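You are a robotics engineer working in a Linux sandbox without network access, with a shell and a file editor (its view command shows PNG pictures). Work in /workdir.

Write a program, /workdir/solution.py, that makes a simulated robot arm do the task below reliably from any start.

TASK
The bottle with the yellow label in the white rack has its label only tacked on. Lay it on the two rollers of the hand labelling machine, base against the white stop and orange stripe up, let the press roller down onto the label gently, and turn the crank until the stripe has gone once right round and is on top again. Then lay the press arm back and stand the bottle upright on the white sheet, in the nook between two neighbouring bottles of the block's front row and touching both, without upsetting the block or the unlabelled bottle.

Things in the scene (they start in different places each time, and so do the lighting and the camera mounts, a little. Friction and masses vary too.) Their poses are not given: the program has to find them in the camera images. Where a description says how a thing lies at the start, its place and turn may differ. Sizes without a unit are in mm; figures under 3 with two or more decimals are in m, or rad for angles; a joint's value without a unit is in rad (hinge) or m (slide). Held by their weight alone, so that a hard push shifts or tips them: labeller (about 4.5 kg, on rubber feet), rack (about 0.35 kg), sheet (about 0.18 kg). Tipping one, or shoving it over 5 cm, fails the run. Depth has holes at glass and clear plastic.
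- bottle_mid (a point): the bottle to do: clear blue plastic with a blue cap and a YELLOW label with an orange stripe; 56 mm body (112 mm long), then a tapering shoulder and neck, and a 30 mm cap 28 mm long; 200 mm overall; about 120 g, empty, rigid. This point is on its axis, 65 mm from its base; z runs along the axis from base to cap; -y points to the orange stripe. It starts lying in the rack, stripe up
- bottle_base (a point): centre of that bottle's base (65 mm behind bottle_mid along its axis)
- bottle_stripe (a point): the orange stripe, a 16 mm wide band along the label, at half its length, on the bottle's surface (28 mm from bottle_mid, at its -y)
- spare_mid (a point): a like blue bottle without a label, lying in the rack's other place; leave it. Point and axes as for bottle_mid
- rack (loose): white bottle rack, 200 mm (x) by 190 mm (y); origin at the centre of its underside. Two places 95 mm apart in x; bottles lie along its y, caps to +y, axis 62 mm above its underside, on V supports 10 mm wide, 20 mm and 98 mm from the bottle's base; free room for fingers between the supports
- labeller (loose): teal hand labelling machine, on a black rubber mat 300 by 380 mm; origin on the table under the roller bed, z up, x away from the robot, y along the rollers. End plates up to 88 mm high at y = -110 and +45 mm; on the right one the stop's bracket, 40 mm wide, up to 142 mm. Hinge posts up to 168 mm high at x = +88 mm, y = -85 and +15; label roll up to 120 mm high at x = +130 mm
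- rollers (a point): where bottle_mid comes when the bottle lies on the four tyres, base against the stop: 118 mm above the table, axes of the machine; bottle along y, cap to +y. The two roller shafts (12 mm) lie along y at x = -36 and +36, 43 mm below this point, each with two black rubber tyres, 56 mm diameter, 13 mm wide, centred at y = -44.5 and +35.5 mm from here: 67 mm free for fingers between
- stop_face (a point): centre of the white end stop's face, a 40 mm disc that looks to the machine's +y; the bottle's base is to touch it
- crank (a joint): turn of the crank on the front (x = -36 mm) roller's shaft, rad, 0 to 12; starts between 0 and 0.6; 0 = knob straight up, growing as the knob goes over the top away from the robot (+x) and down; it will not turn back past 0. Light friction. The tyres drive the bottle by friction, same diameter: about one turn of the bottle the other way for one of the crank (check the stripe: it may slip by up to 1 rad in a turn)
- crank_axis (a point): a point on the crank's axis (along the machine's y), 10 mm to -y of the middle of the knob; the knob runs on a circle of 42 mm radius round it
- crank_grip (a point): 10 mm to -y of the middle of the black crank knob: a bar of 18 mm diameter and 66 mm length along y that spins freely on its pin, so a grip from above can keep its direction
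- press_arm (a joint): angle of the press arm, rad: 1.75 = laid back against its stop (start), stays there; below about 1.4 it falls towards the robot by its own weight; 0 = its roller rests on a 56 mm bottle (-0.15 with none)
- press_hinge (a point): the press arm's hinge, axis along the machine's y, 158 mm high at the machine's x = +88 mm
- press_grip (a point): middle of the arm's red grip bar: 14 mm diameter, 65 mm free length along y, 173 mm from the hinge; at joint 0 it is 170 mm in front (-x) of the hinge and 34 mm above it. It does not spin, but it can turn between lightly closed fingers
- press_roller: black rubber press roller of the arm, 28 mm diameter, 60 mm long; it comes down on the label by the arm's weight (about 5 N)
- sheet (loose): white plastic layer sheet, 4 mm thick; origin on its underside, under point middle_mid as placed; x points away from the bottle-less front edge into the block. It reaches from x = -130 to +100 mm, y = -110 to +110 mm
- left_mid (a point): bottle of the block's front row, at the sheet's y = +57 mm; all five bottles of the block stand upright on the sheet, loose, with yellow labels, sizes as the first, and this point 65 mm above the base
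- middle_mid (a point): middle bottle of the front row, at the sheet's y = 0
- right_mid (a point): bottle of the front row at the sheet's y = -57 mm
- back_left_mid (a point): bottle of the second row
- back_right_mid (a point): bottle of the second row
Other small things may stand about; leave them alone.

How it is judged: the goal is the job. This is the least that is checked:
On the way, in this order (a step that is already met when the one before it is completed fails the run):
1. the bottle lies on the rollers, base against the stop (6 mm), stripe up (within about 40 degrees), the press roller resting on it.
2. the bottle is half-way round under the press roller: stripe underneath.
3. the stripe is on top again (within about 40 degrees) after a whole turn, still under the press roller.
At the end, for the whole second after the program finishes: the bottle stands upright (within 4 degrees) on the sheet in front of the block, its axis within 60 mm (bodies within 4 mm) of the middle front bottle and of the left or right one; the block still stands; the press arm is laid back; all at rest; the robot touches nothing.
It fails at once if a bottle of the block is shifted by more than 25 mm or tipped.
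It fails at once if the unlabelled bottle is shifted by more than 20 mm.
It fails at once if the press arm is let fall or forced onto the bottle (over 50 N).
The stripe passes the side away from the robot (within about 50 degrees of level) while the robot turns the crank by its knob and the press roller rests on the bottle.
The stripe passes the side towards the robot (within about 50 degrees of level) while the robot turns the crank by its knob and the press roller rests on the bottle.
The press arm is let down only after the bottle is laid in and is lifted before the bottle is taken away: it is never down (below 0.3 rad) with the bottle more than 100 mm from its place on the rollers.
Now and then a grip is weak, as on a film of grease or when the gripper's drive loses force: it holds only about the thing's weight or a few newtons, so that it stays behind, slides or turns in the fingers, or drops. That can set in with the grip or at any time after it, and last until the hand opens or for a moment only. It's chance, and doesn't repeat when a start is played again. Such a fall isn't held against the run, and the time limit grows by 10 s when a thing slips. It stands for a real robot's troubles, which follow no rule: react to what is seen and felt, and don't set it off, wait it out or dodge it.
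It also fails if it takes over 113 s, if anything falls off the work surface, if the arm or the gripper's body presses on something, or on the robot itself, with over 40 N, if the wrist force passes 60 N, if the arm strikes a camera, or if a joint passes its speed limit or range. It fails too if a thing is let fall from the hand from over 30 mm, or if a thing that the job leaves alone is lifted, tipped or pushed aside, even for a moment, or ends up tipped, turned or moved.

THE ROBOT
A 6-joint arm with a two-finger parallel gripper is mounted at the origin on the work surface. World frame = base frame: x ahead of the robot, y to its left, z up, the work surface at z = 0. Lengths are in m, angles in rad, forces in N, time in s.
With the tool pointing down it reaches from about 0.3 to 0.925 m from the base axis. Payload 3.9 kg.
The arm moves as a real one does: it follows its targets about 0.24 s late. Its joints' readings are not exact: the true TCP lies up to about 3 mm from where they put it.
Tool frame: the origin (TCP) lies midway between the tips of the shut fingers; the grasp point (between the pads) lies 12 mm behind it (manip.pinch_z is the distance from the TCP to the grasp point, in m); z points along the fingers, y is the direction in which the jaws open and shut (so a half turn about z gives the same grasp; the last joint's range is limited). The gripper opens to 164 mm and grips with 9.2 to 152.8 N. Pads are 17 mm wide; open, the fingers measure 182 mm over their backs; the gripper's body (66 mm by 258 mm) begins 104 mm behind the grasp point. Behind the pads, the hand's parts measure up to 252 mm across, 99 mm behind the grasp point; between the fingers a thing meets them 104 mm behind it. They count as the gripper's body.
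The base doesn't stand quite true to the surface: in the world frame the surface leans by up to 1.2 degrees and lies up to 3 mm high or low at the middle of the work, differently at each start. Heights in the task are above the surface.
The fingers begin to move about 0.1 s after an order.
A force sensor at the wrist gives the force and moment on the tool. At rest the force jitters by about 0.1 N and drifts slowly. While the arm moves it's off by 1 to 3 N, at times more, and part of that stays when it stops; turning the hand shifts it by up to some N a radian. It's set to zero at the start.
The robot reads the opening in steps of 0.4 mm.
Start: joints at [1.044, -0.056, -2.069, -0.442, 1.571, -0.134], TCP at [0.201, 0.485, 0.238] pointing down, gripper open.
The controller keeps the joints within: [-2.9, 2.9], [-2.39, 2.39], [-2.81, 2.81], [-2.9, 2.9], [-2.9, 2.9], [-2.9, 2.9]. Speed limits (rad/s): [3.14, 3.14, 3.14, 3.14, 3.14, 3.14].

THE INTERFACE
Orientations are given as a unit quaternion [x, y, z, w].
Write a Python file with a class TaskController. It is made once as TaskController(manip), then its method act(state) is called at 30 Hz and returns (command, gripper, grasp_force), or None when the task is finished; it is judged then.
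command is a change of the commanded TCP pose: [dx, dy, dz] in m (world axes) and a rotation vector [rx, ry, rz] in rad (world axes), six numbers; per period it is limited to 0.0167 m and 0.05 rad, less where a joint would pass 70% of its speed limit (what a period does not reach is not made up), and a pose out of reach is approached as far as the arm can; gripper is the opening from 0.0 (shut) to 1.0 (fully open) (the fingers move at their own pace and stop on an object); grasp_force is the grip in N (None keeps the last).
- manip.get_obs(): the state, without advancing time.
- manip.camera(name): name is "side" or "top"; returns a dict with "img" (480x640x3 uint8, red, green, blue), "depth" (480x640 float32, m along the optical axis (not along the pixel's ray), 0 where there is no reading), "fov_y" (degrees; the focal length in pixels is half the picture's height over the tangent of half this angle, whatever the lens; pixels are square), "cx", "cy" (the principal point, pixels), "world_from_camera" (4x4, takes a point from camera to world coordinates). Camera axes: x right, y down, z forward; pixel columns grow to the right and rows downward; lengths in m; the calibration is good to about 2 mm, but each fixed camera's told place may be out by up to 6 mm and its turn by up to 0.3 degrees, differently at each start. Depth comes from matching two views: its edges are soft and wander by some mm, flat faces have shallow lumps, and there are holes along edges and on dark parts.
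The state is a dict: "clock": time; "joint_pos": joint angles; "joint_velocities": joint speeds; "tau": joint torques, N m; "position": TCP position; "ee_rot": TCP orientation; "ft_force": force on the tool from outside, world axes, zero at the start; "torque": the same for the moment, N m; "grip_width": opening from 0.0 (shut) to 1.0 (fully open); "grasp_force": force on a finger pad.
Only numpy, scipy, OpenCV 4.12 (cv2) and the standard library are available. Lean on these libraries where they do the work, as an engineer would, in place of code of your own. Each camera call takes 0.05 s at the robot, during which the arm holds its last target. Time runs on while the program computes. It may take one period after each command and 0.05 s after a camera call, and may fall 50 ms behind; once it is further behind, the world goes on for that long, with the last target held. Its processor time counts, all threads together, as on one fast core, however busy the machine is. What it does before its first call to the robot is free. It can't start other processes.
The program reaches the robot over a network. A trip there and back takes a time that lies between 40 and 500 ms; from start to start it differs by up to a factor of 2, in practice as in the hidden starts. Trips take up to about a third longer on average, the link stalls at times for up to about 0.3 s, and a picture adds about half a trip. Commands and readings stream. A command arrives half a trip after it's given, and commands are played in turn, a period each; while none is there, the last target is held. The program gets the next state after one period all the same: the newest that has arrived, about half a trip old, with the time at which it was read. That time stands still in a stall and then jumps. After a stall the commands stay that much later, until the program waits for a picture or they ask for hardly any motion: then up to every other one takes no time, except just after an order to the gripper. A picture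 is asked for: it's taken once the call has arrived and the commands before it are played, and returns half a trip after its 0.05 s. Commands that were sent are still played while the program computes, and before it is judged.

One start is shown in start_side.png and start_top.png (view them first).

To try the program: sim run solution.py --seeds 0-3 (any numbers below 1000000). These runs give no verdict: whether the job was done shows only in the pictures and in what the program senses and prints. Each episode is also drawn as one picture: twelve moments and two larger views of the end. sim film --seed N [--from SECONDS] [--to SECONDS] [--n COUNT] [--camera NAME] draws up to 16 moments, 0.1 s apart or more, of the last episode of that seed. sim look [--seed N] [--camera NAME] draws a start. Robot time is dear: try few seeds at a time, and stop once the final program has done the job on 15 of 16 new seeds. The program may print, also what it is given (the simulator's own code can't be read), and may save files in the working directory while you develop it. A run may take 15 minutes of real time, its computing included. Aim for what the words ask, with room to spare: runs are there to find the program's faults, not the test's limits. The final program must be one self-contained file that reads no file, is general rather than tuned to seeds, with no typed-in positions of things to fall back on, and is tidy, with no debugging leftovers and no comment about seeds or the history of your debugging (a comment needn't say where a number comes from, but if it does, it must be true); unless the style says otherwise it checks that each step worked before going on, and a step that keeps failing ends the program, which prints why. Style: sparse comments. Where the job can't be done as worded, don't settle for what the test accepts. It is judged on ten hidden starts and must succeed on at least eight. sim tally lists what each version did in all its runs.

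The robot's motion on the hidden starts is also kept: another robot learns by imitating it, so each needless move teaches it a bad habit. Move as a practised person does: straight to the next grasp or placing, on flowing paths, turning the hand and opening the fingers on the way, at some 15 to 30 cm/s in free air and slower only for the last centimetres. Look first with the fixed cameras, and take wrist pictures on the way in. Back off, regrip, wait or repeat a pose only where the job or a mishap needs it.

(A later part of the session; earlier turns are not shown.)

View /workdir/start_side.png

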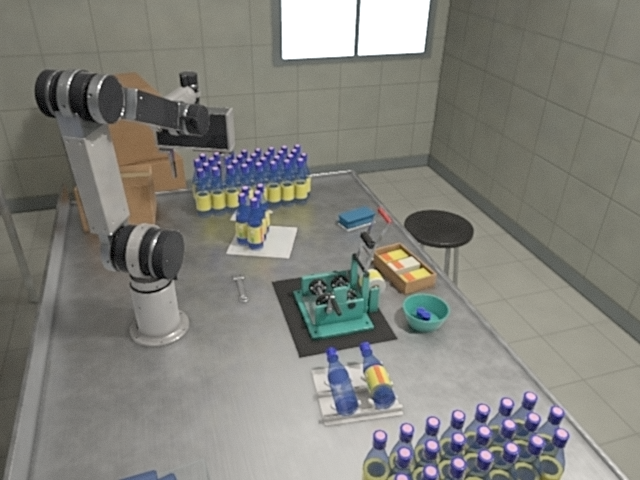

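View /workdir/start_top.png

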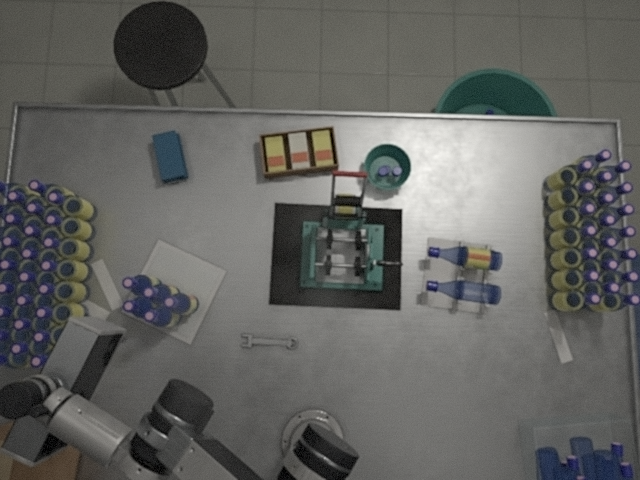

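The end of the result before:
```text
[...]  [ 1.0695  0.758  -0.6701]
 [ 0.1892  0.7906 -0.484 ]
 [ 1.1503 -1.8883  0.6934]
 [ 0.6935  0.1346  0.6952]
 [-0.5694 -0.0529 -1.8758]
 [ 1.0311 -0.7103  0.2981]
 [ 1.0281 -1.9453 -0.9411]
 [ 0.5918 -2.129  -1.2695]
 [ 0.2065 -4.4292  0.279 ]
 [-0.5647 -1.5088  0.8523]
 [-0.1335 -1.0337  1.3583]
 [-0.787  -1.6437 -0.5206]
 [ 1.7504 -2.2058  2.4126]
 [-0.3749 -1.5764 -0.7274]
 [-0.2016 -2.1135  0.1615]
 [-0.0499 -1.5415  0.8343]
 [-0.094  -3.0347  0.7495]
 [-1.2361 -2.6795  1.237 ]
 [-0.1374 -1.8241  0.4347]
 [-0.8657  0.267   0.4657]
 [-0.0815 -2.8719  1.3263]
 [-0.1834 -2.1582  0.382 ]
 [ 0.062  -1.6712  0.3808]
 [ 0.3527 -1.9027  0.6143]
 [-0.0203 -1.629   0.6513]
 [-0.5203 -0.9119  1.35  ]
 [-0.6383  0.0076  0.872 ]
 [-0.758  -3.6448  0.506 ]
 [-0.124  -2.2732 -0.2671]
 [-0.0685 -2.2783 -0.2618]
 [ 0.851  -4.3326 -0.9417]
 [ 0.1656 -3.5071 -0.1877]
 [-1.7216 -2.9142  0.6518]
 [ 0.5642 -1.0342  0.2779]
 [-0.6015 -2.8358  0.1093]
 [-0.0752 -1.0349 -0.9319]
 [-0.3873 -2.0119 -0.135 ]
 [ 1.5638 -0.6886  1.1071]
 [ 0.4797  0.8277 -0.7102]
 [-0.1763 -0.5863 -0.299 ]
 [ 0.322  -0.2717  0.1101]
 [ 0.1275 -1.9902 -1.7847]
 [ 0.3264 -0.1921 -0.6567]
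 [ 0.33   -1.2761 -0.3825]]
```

```bash
cd /workdir; cat > dev/common.py <<'E'
import pickle,glob,cv2,numpy as np
from scipy.spatial.transform import Rotation as R
from scipy.optimize import least_squares
np.set_printoptions(precision=4,suppress=True,linewidth=170)
def caps(): return [pickle.load(open(x,'rb')) for x in sorted(glob.glob('/workdir/data/cap_*.pkl'),key=lambda s:int(s.split('_')[1]))]
def proj(c,P):
    T=c['world_from_camera'];q=(P-T[:3,3])@T[:3,:3];F=240/np.tan(np.radians(c['fov_y'])/2)
    return np.stack([q[...,0]/q[...,2]*F+c['cx'],q[...,1]/q[...,2]*F+c['cy']],-1)
def cloud(c):
    dep=c['depth'];F=240/np.tan(np.radians(c['fov_y'])/2);v,u=np.mgrid[:480,:640];T=c['world_from_camera']
    return np.stack([(u-c['cx'])/F*dep,(v-c['cy'])/F*dep,dep],-1)@T[:3,:3].T+T[:3,3]
def ortho(c,o,a,b,ra,rb,step):
    A,B=np.meshgrid(np.arange(*ra,step),np.arange(*rb,step))
    uv=proj(c,o+A[...,None]*a+B[...,None]*b).astype('f4')
    return cv2.remap(c['img'],uv[...,0],uv[...,1],cv2.INTER_CUBIC)[...,::-1].copy()
E
cat > dev/v4.py <<'E'
from common import *
log,pics=pickle.load(open('data/explore.pkl','rb'))
rows=[]
for p in pics:
    st=p['st'];M=R.from_quat(st['ee_rot']).as_matrix();row=[]
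    for n in('top','side'):
        c=p[n];s=np.sign((c['world_from_camera'][:3,3]-st['position'])@M[:,0])
        im=ortho(c,st['position']+s*.033*M[:,0],M[:,1],M[:,2],(-.16,.16),(-.3,.02),.0005)
        im=(255*(im/255.)**.7).astype('u1')
        for y in(-.129,.129): cv2.line(im,(int((y+.16)*2000),0),(int((y+.16)*2000),640),(0,0,255),1)
        for z in(-.1155,-.25): cv2.line(im,(0,int((z+.3)*2000)),(640,int((z+.3)*2000)),(0,0,255),1)
        row.append(im)
    rows.append(np.vstack(row))
cv2.imwrite('pics/hand.png',np.hstack(rows[:3]))
cv2.imwrite('pics/hand2.png',np.hstack(rows[3:]))
for d in caps():
    o=[]
    for n in('top0','side0'):
        P=cloud(d[n]).reshape(-1,3);P=P[(P[:,0]>.1)&(P[:,0]<.85)&(abs(P[:,1])<.6)&(abs(P[:,2])<.03)]
        A=np.c_[P[:,0]-.5,P[:,1],np.ones(len(P))];w=np.ones(len(P),bool)
        for t in(.01,.006,.005,.005): x=np.linalg.lstsq(A[w],P[w,2],rcond=None)[0];w=abs(A@x-P[:,2])<t
        o+=[x*[57.3,57.3,1000],(A@x-P[:,2])[w].std()*1000]
    print(*o)
E
PYTHONPATH=dev python3 dev/v4.py
```

View /workdir/pics/hand.png

```text
Traceback (most recent call last):
  File "/workdir/dev/v4.py", line 1, in <module>
    from common import *
  File "/workdir/dev/common.py", line 1, in <module>
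    import pickle,glob,cv2,numpy as np
ModuleNotFoundError: No module named 'cv2'
```

```text
The path /workdir/pics/hand.png does not exist. Please provide a valid path.
```

```bash
cd /workdir; python3 dev/v4.py
```

View /workdir/pics/hand.png

```text
[-0.9963  0.251   0.123 ] 2.604901795983255 [-0.7948  0.0343 -1.4858] 2.626504395682335
[-0.0815  0.6328  2.2282] 2.6010978864252055 [-0.116   0.8099  6.2709] 2.6367808568210487
[ 1.1396  0.0792 -3.0657] 2.6110601313142308 [  1.2941   0.2397 -10.6769] 2.5758636875631287
[0.2045 0.9118 0.7256] 2.5977242722098355 [0.6028 0.9397 4.2016] 2.6265756150976376
[-0.648  -0.0815  5.1734] 2.6178012617748574 [-0.688  -0.0485 -3.7941] 2.5986582218985053
[0.0793 0.9998 1.8275] 2.6228471612473054 [0.3409 1.1992 7.5811] 2.6372915670913506
[0.7222 0.8892 2.358 ] 2.5892068514831528 [0.6848 0.9312 2.0353] 2.6140059158043414
[-0.655   0.0902  2.5299] 2.5944887037537736 [-0.585   0.2988  4.9342] 2.5790270152903108
[-0.3857 -0.1573  6.9577] 2.610861531819879 [-0.3334 -0.1433  0.305 ] 2.58507653134833
[-0.6424 -0.4315 -1.7769] 2.6008737930987516 [-0.7686 -0.2031 -1.3699] 2.6009761447939117
[ 0.2857 -0.3288 -8.628 ] 2.6128303243246473 [ 0.6138 -0.1513  6.6475] 2.6263998557303014
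[-0.9122  0.7148  8.2419] 2.6232446364055413 [-0.7325  0.7407  6.8239] 2.601823698847249
[-0.3142  0.4378  8.9535] 2.6102771430694776 [-0.949   0.4738  7.3456] 2.593188648611866
[ 0.9253 -0.312   3.1097] 2.585258533705639 [ 0.945  -0.5783  2.7135] 2.636869896356033
```

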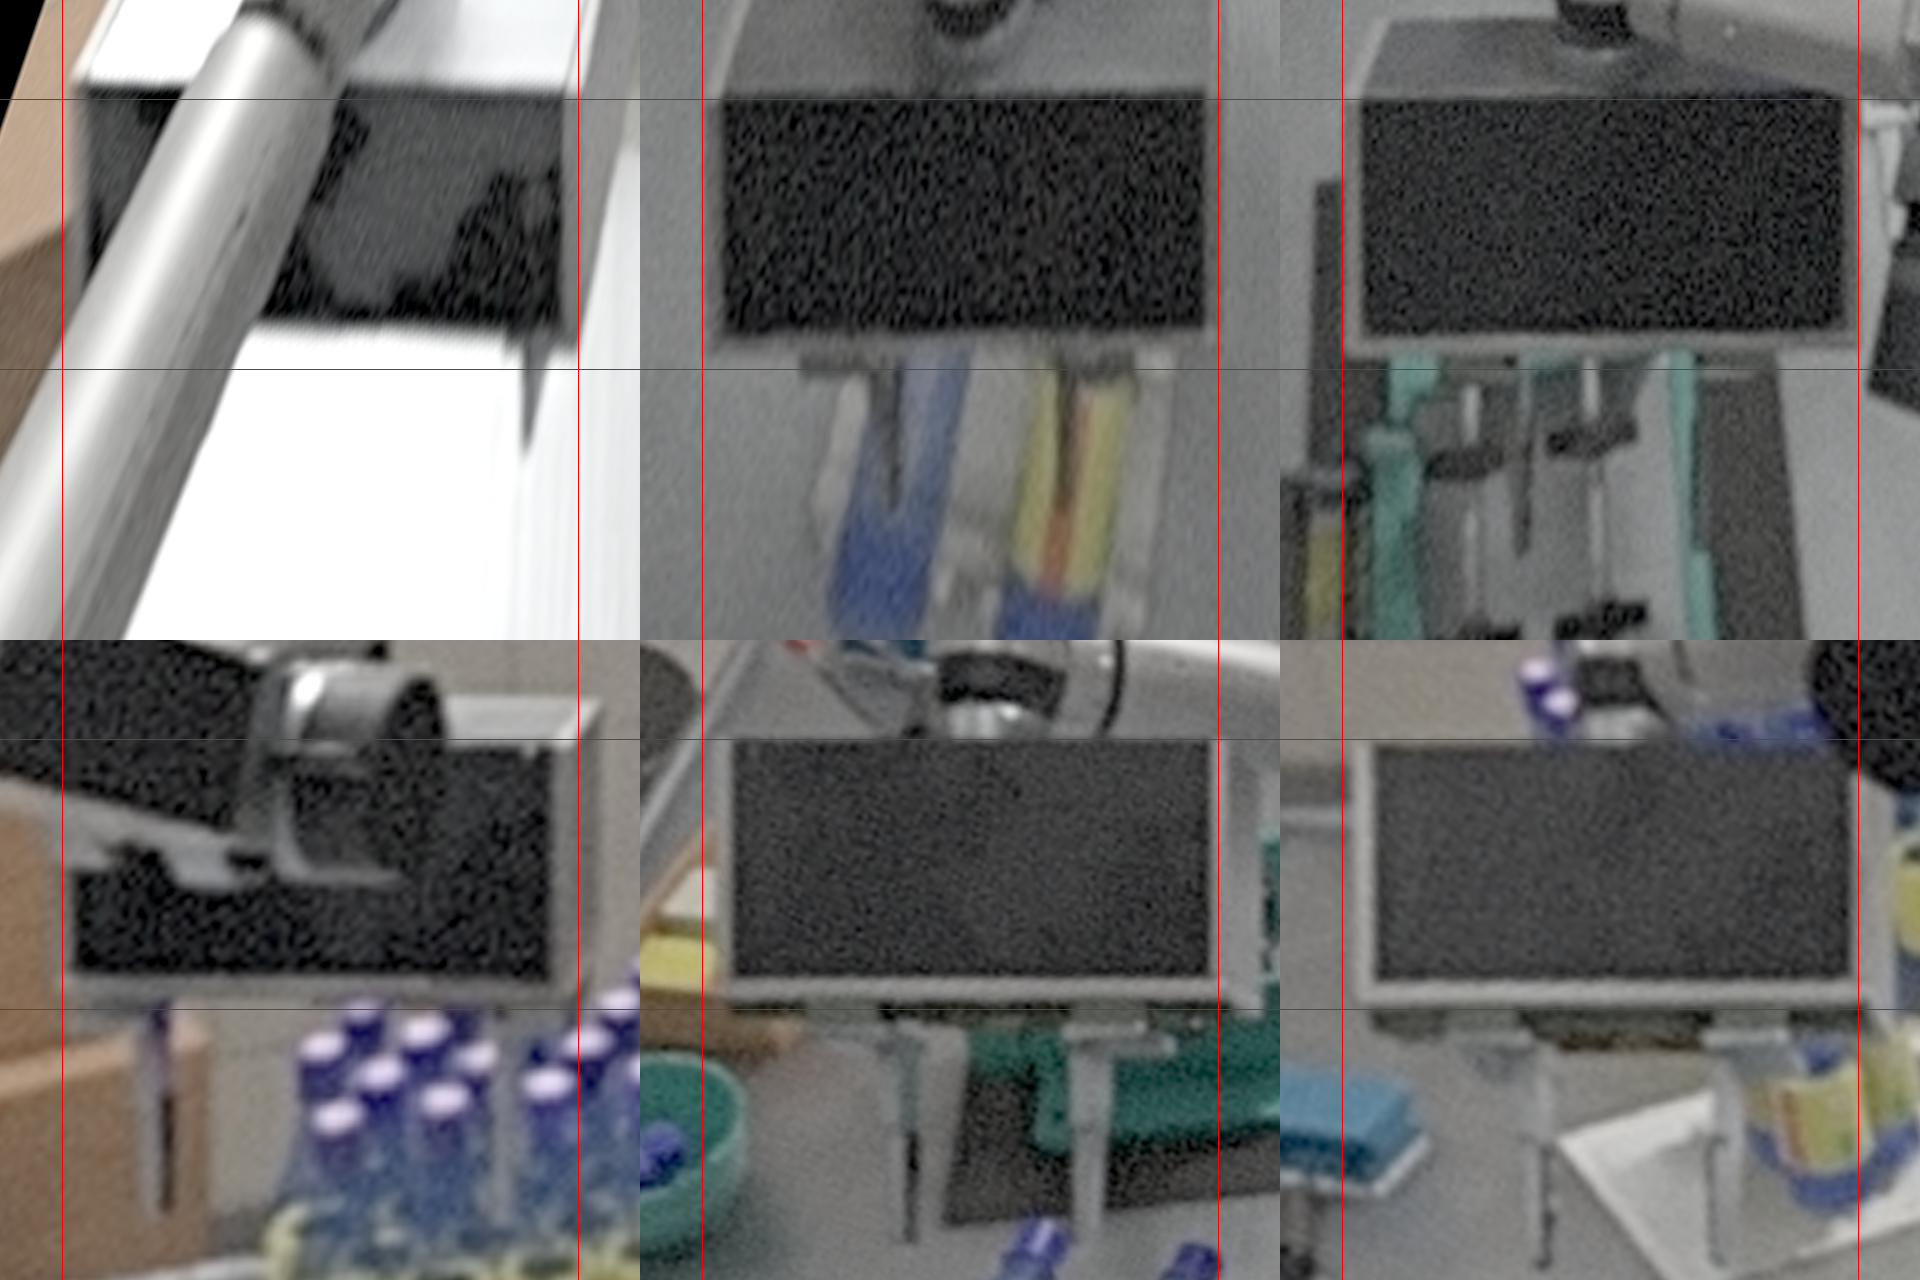

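```bash
cd /workdir; cat > dev/v5.py <<'E'
from common import *
D=caps()
# mean plane residual in depth
out=[]
for n in('top0','side0'):
    acc=[]
    for d in D:
        P=cloud(d[n]);m=(P[...,0]>-.1)&(P[...,0]<.85)&(abs(P[...,1])<.8)&(abs(P[...,2])<.03)
        A=np.dstack([P[...,0],P[...,1],np.ones((480,640))]);w=m
        for t in(.01,.006,.005,.005): x=np.linalg.lstsq(A[w],P[w][:,2],rcond=None)[0];w=m&(abs(A@x-P[...,2])<t)
        r=P[...,2]-A@x;r[abs(r)>.012]=np.nan;acc.append(r)
    r=np.nan_to_num(np.nanmean(acc,0))
    out.append(cv2.applyColorMap(np.clip(r/.005*128+128,0,255).astype('u1'),cv2.COLORMAP_TURBO))
o=[]
for d in D[:3]:
    c=d['top0'];im=ortho(c,np.zeros(3),np.array([0,-1,0.]),np.array([-1,0,0.]),(-1,1),(-1.02,-.86),.0004)
    o.append(cv2.resize(im,(1280,400),interpolation=cv2.INTER_AREA))
cv2.imwrite('pics/dist.png',np.vstack([np.hstack(out)]+o))
E
python3 dev/v5.py 2>&1 | grep -v -i warn
```

View /workdir/pics/dist.png

```text
  r=np.nan_to_num(np.nanmean(acc,0))
```

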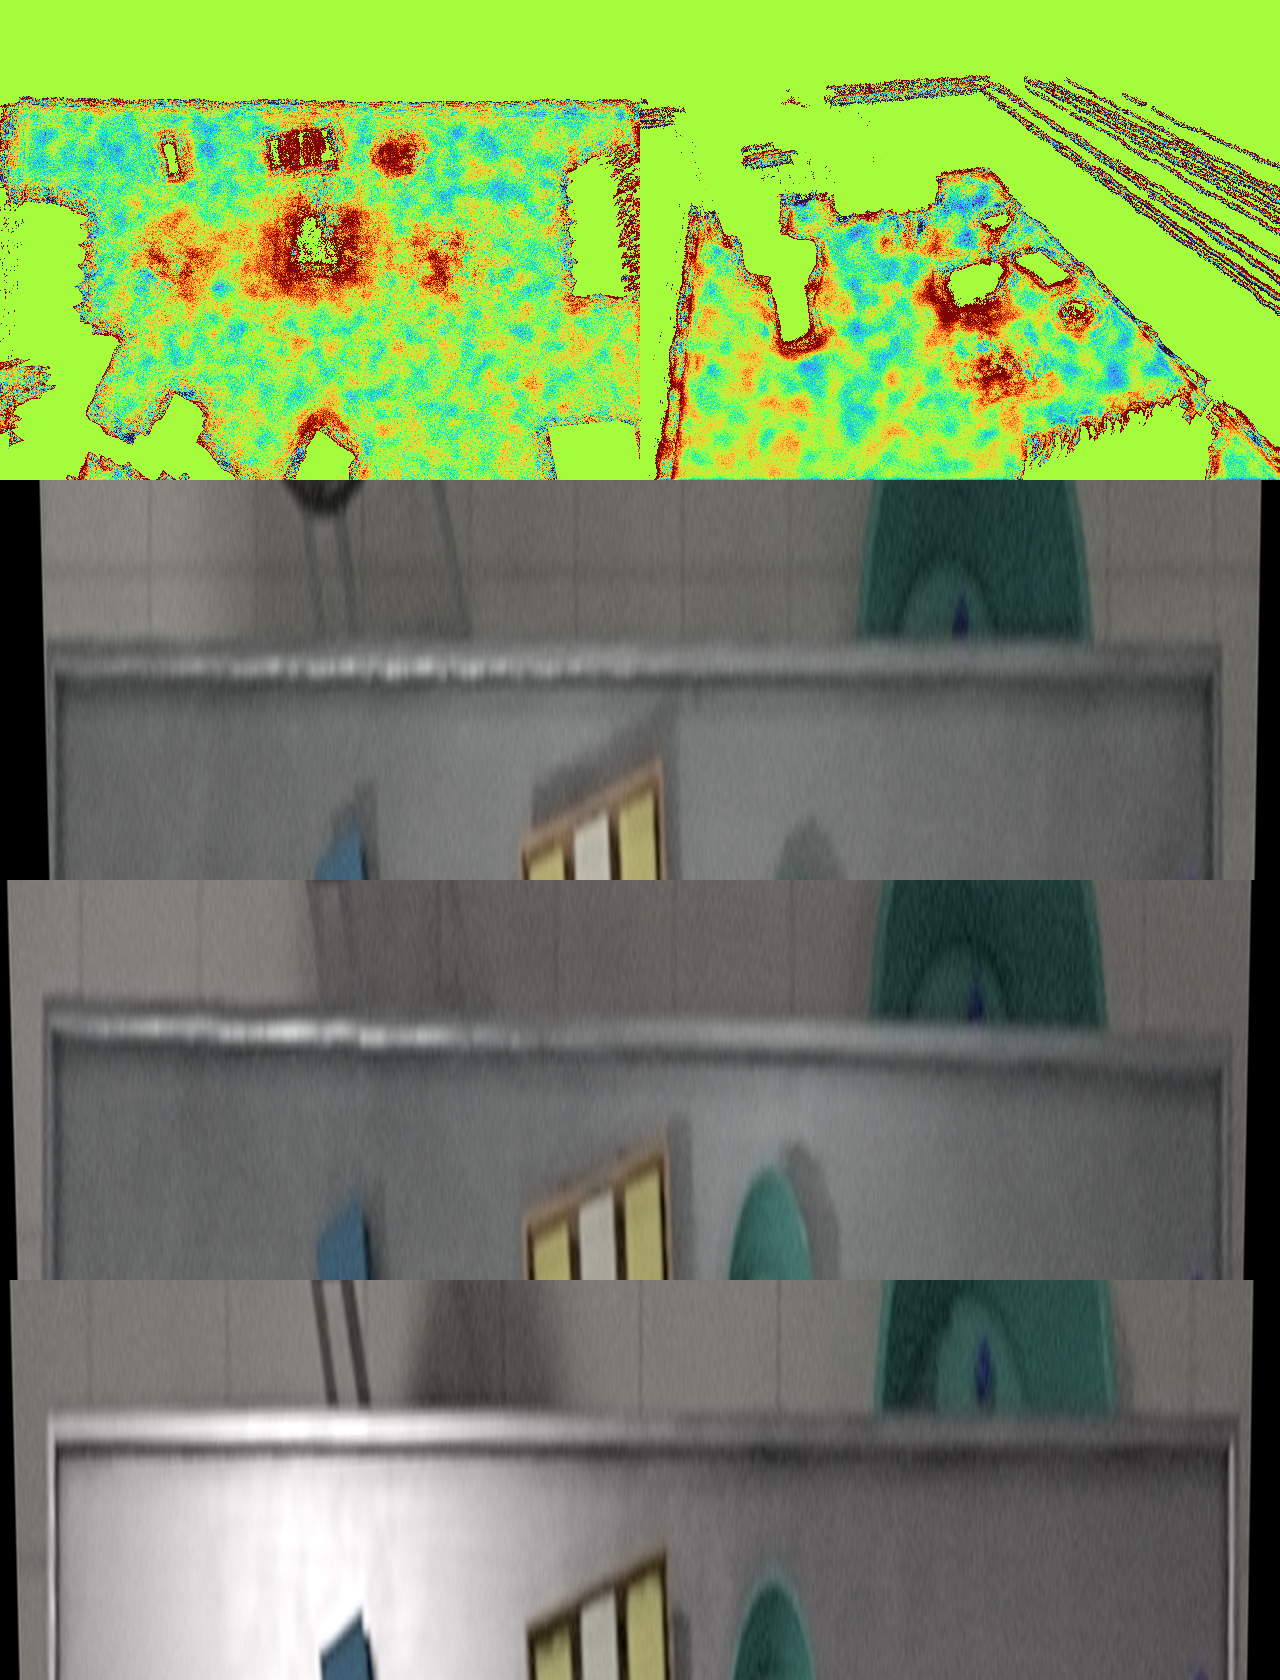

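```bash
cd /workdir; cat >> dev/common.py <<'E'
def plane(c):
    P=cloud(c).reshape(-1,3);P=P[(P[:,0]>.1)&(P[:,0]<.85)&(abs(P[:,1])<.7)&(abs(P[:,2])<.03)]
    P=P[(abs(P[:,0]-.52)>.2)]
    A=np.c_[P[:,0],P[:,1],np.ones(len(P))];w=np.ones(len(P),bool)
    for t in(.01,.007,.007,.007): x=np.linalg.lstsq(A[w],P[w,2],rcond=None)[0];w=abs(A@x-P[:,2])<t
    n=np.array([-x[0],-x[1],1]);n/=np.linalg.norm(n);T=np.eye(4);T[:3,:3]=R.from_rotvec(np.cross([0,0,1],n)).as_matrix();T[2,3]=x[2]
    c=dict(c);c['world_from_camera']=np.linalg.inv(T)@c['world_from_camera'];return c
def lin(c): return (c['img'].astype('f4')/255)**2.2
def edge(c,ch,p0,p1,inn,w=4,n=24):
    P=p0+np.linspace(0,1,n)[:,None]*(p1-p0);uv=proj(c,P);t=uv[-1]-uv[0];t/=np.linalg.norm(t);nn=np.array([-t[1],t[0]])
    if (proj(c,P[0]+inn*.005)-uv[0])@nn<0: nn=-nn
    s=np.arange(-w,w+.01,.25);g=(uv[:,None]+s[None,:,None]*nn).astype('f4')
    pr=cv2.remap(ch,g[...,0],g[...,1],cv2.INTER_CUBIC);d=pr[:,6:]-pr[:,:-6];k=d[:,1:-1].argmax(1)+1;i=np.arange(n)
    a,b,e=d[i,k-1],d[i,k],d[i,k+1];o=s[3:-3][k]+.25*np.clip(.5*(a-e)/(a-2*b+e-1e-9),-1,1)
    return P,uv+o[:,None]*nn,nn
def pose(x):
    T=np.eye(4);T[:3,:3]=R.from_rotvec([0,0,x[2]]).as_matrix();T[:2,3]=x[:2];return T
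def inframe(c,T):
    c=dict(c);c['world_from_camera']=np.linalg.inv(T)@c['world_from_camera'];return c
def fitrect(c,ch,x,z,sides=(0,1,2,3),fix=None):
    # x = cx,cy,yaw,hx,hy
    def pts(x,k,t):
        sx,sy=[(1,0),(-1,0),(0,1),(0,-1)][k];L=np.c_[(sx+abs(sy)*t)*x[3],(sy+abs(sx)*t)*x[4],t*0+z];T=pose(x);return L@T[:3,:3].T+T[:3,3]
    t=np.linspace(-.9,.9,40)
    for w in(8,4,2.5):
        ob=[]
        for k in sides:
            P=pts(x,k,t);ob.append(edge(c,ch,P[0],P[-1],np.r_[x[:2],z]-P.mean(0),w,40))
        x0=x.copy()
        x=least_squares(lambda x:np.concatenate([(proj(c,pts(x,k,t))-o[1])@o[2] for k,o in zip(sides,ob)]+[(x-x0)*1]),x,loss='cauchy',f_scale=.3,x_scale=.001).x
    return x
E
cat > dev/v6.py <<'E'
from common import *
D=caps();X=[];acc={}
for d in D:
    c=plane(d['top0']);s=plane(d['side0'])
    im=ortho(c,np.zeros(3),np.array([0,1,0.]),np.array([1,0,0.]),(-.35,.3),(.25,.8),.002).astype(int)
    m=((im[...,1]-im[...,2])>18).astype('u1');n,l,st,ce=cv2.connectedComponentsWithStats(cv2.morphologyEx(m,cv2.MORPH_CLOSE,np.ones((5,5))));k=st[1:,4].argmax()+1
    gray=im.mean(2);best=None
    for yaw in np.radians(np.arange(-20,21,1.5)):
        K=np.zeros((281,281),'f4')
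        for hx,hy,v in((.165,.205,1),(.15,.19,-1),(.135,.175,0)):
            q=np.array([[1,1],[1,-1],[-1,-1],[-1,1]])*[hx,hy]@pose([0,0,yaw])[:2,:2].T
            cv2.fillConvexPoly(K,(q[:,::-1]/.002+140).round().astype('i4'),v)
        r=cv2.filter2D(np.log(gray+10).astype('f4'),-1,K-K.mean()*(K!=0)/(K!=0).mean());i=np.unravel_index(r.argmax(),r.shape)
        if best is None or r.max()>best[0]: best=(r.max(),.25+i[0]*.002,-.35+i[1]*.002,yaw)
    x=fitrect(c,-lin(c).mean(2),np.array([*best[1:],.15,.19]),.001)
    xs=fitrect(s,-lin(s).mean(2),x.copy(),.001)
    L=lin(c);cm=inframe(c,pose(x));p=fitrect(cm,L[...,1]-L[...,0],np.array([0,-.015,0,.1,.12]),.018)
    print(x,xs-x,p);X.append((x,xs))
    for z in(0.018,.075,.118,.16,.319):
        acc.setdefault(z,[]).append(ortho(cm,np.array([0,0,z]),np.array([0,-1,0.]),np.array([-1,0,0.]),(-.2,.2),(-.2,.16),.0005))
    sm=inframe(s,pose(xs))
    acc.setdefault('s',[]).append(ortho(sm,np.array([0,-.1,0]),np.array([1,0,0.]),np.array([0,0,-1.]),(-.2,.2),(-.32,.04),.0005))
pickle.dump(X,open('data/mat.pkl','wb'))
o=[]
for k,v in acc.items():
    im=(255*(np.mean(v,0)/255)**.65).astype('u1')
    for i in range(0,800,100):
        im[:,i:i+1]=im[:,i:i+1]//2+[0,0,120]
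    for i in range(40 if k=='s' else 0,720,100): im[i:i+1]=im[i:i+1]//2+[0,0,120]
    cv2.putText(im,str(k),(5,20),0,.7,(255,255,255),2);o.append(im)
cv2.imwrite('pics/m1.png',np.vstack([np.hstack(o[:2]),np.hstack(o[2:4])]));cv2.imwrite('pics/m2.png',np.hstack(o[4:]))
E
python3 dev/v6.py
```

View /workdir/pics/m1.png

View /workdir/pics/m2.png

```text
[0.4952 0.0744 0.0528 0.1499 0.19  ] [ 0.0027 -0.011  -0.0034  0.0011  0.0012] [ 0.0026 -0.0147  0.0002  0.0979  0.1165]
[ 0.5077 -0.014  -0.1492  0.1509  0.1911] [-0.0071 -0.0078  0.0039 -0.0011 -0.0006] [ 0.0033 -0.0151 -0.0021  0.0987  0.1171]
[ 0.557  -0.0109  0.0252  0.1508  0.191 ] [ 0.0052  0.0092  0.0031 -0.0016 -0.0017] [ 0.0036 -0.0143 -0.001   0.0986  0.1168]
[ 0.5474  0.0107 -0.1238  0.1506  0.191 ] [ 0.0063  0.005   0.0006 -0.0011  0.0016] [ 0.0034 -0.0142 -0.0007  0.0985  0.117 ]
[ 0.5359  0.0547 -0.1295  0.1497  0.1894] [ 0.003   0.0038 -0.0004  0.0024  0.0031] [ 0.0028 -0.0156 -0.0002  0.098   0.1161]
[ 0.52    0.022  -0.0673  0.1502  0.1899] [-0.0033 -0.003   0.004  -0.0004  0.0002] [ 0.0031 -0.0146 -0.003   0.0982  0.1163]
[ 0.5507  0.0693 -0.08    0.1499  0.1901] [-0.0042  0.0085  0.0029  0.0009  0.0035] [ 0.0046 -0.015  -0.0001  0.0988  0.1165]
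[ 0.486   0.0651 -0.0349  0.1506  0.1907] [ 0.0039  0.0067 -0.0031  0.0003  0.0011] [ 0.0033 -0.0151 -0.0005  0.0987  0.1167]
[ 0.4929  0.0261 -0.0827  0.1501  0.1898] [-0.0003 -0.0085  0.0012  0.0003 -0.0015] [ 0.0036 -0.0153 -0.0024  0.0987  0.1165]
[0.5583 0.0122 0.0804 0.1505 0.1907] [-0.0127 -0.0009  0.0064  0.0002 -0.0027] [ 0.0034 -0.0146  0.0007  0.0987  0.117 ]
[ 0.5151  0.0009 -0.1411  0.1508  0.191 ] [ 0.0039 -0.0031  0.0039 -0.0007 -0.0019] [ 0.0032 -0.0154 -0.0016  0.0991  0.117 ]
[ 0.5292 -0.0089 -0.1056  0.1498  0.1896] [ 0.0037  0.0021 -0.0033  0.0019  0.0004] [ 0.0036 -0.0148  0.0018  0.0985  0.1161]
[ 0.5522  0.0397 -0.0729  0.1499  0.1898] [-0.0123 -0.0137  0.0024 -0.0007  0.0012] [-0.0012 -0.0145 -0.0004  0.0935  0.1162]
[ 0.5147  0.0473 -0.0975  0.1502  0.1899] [-0.0056 -0.0028  0.0062  0.      0.0018] [ 0.0027 -0.0156 -0.0005  0.0971  0.1164]
```

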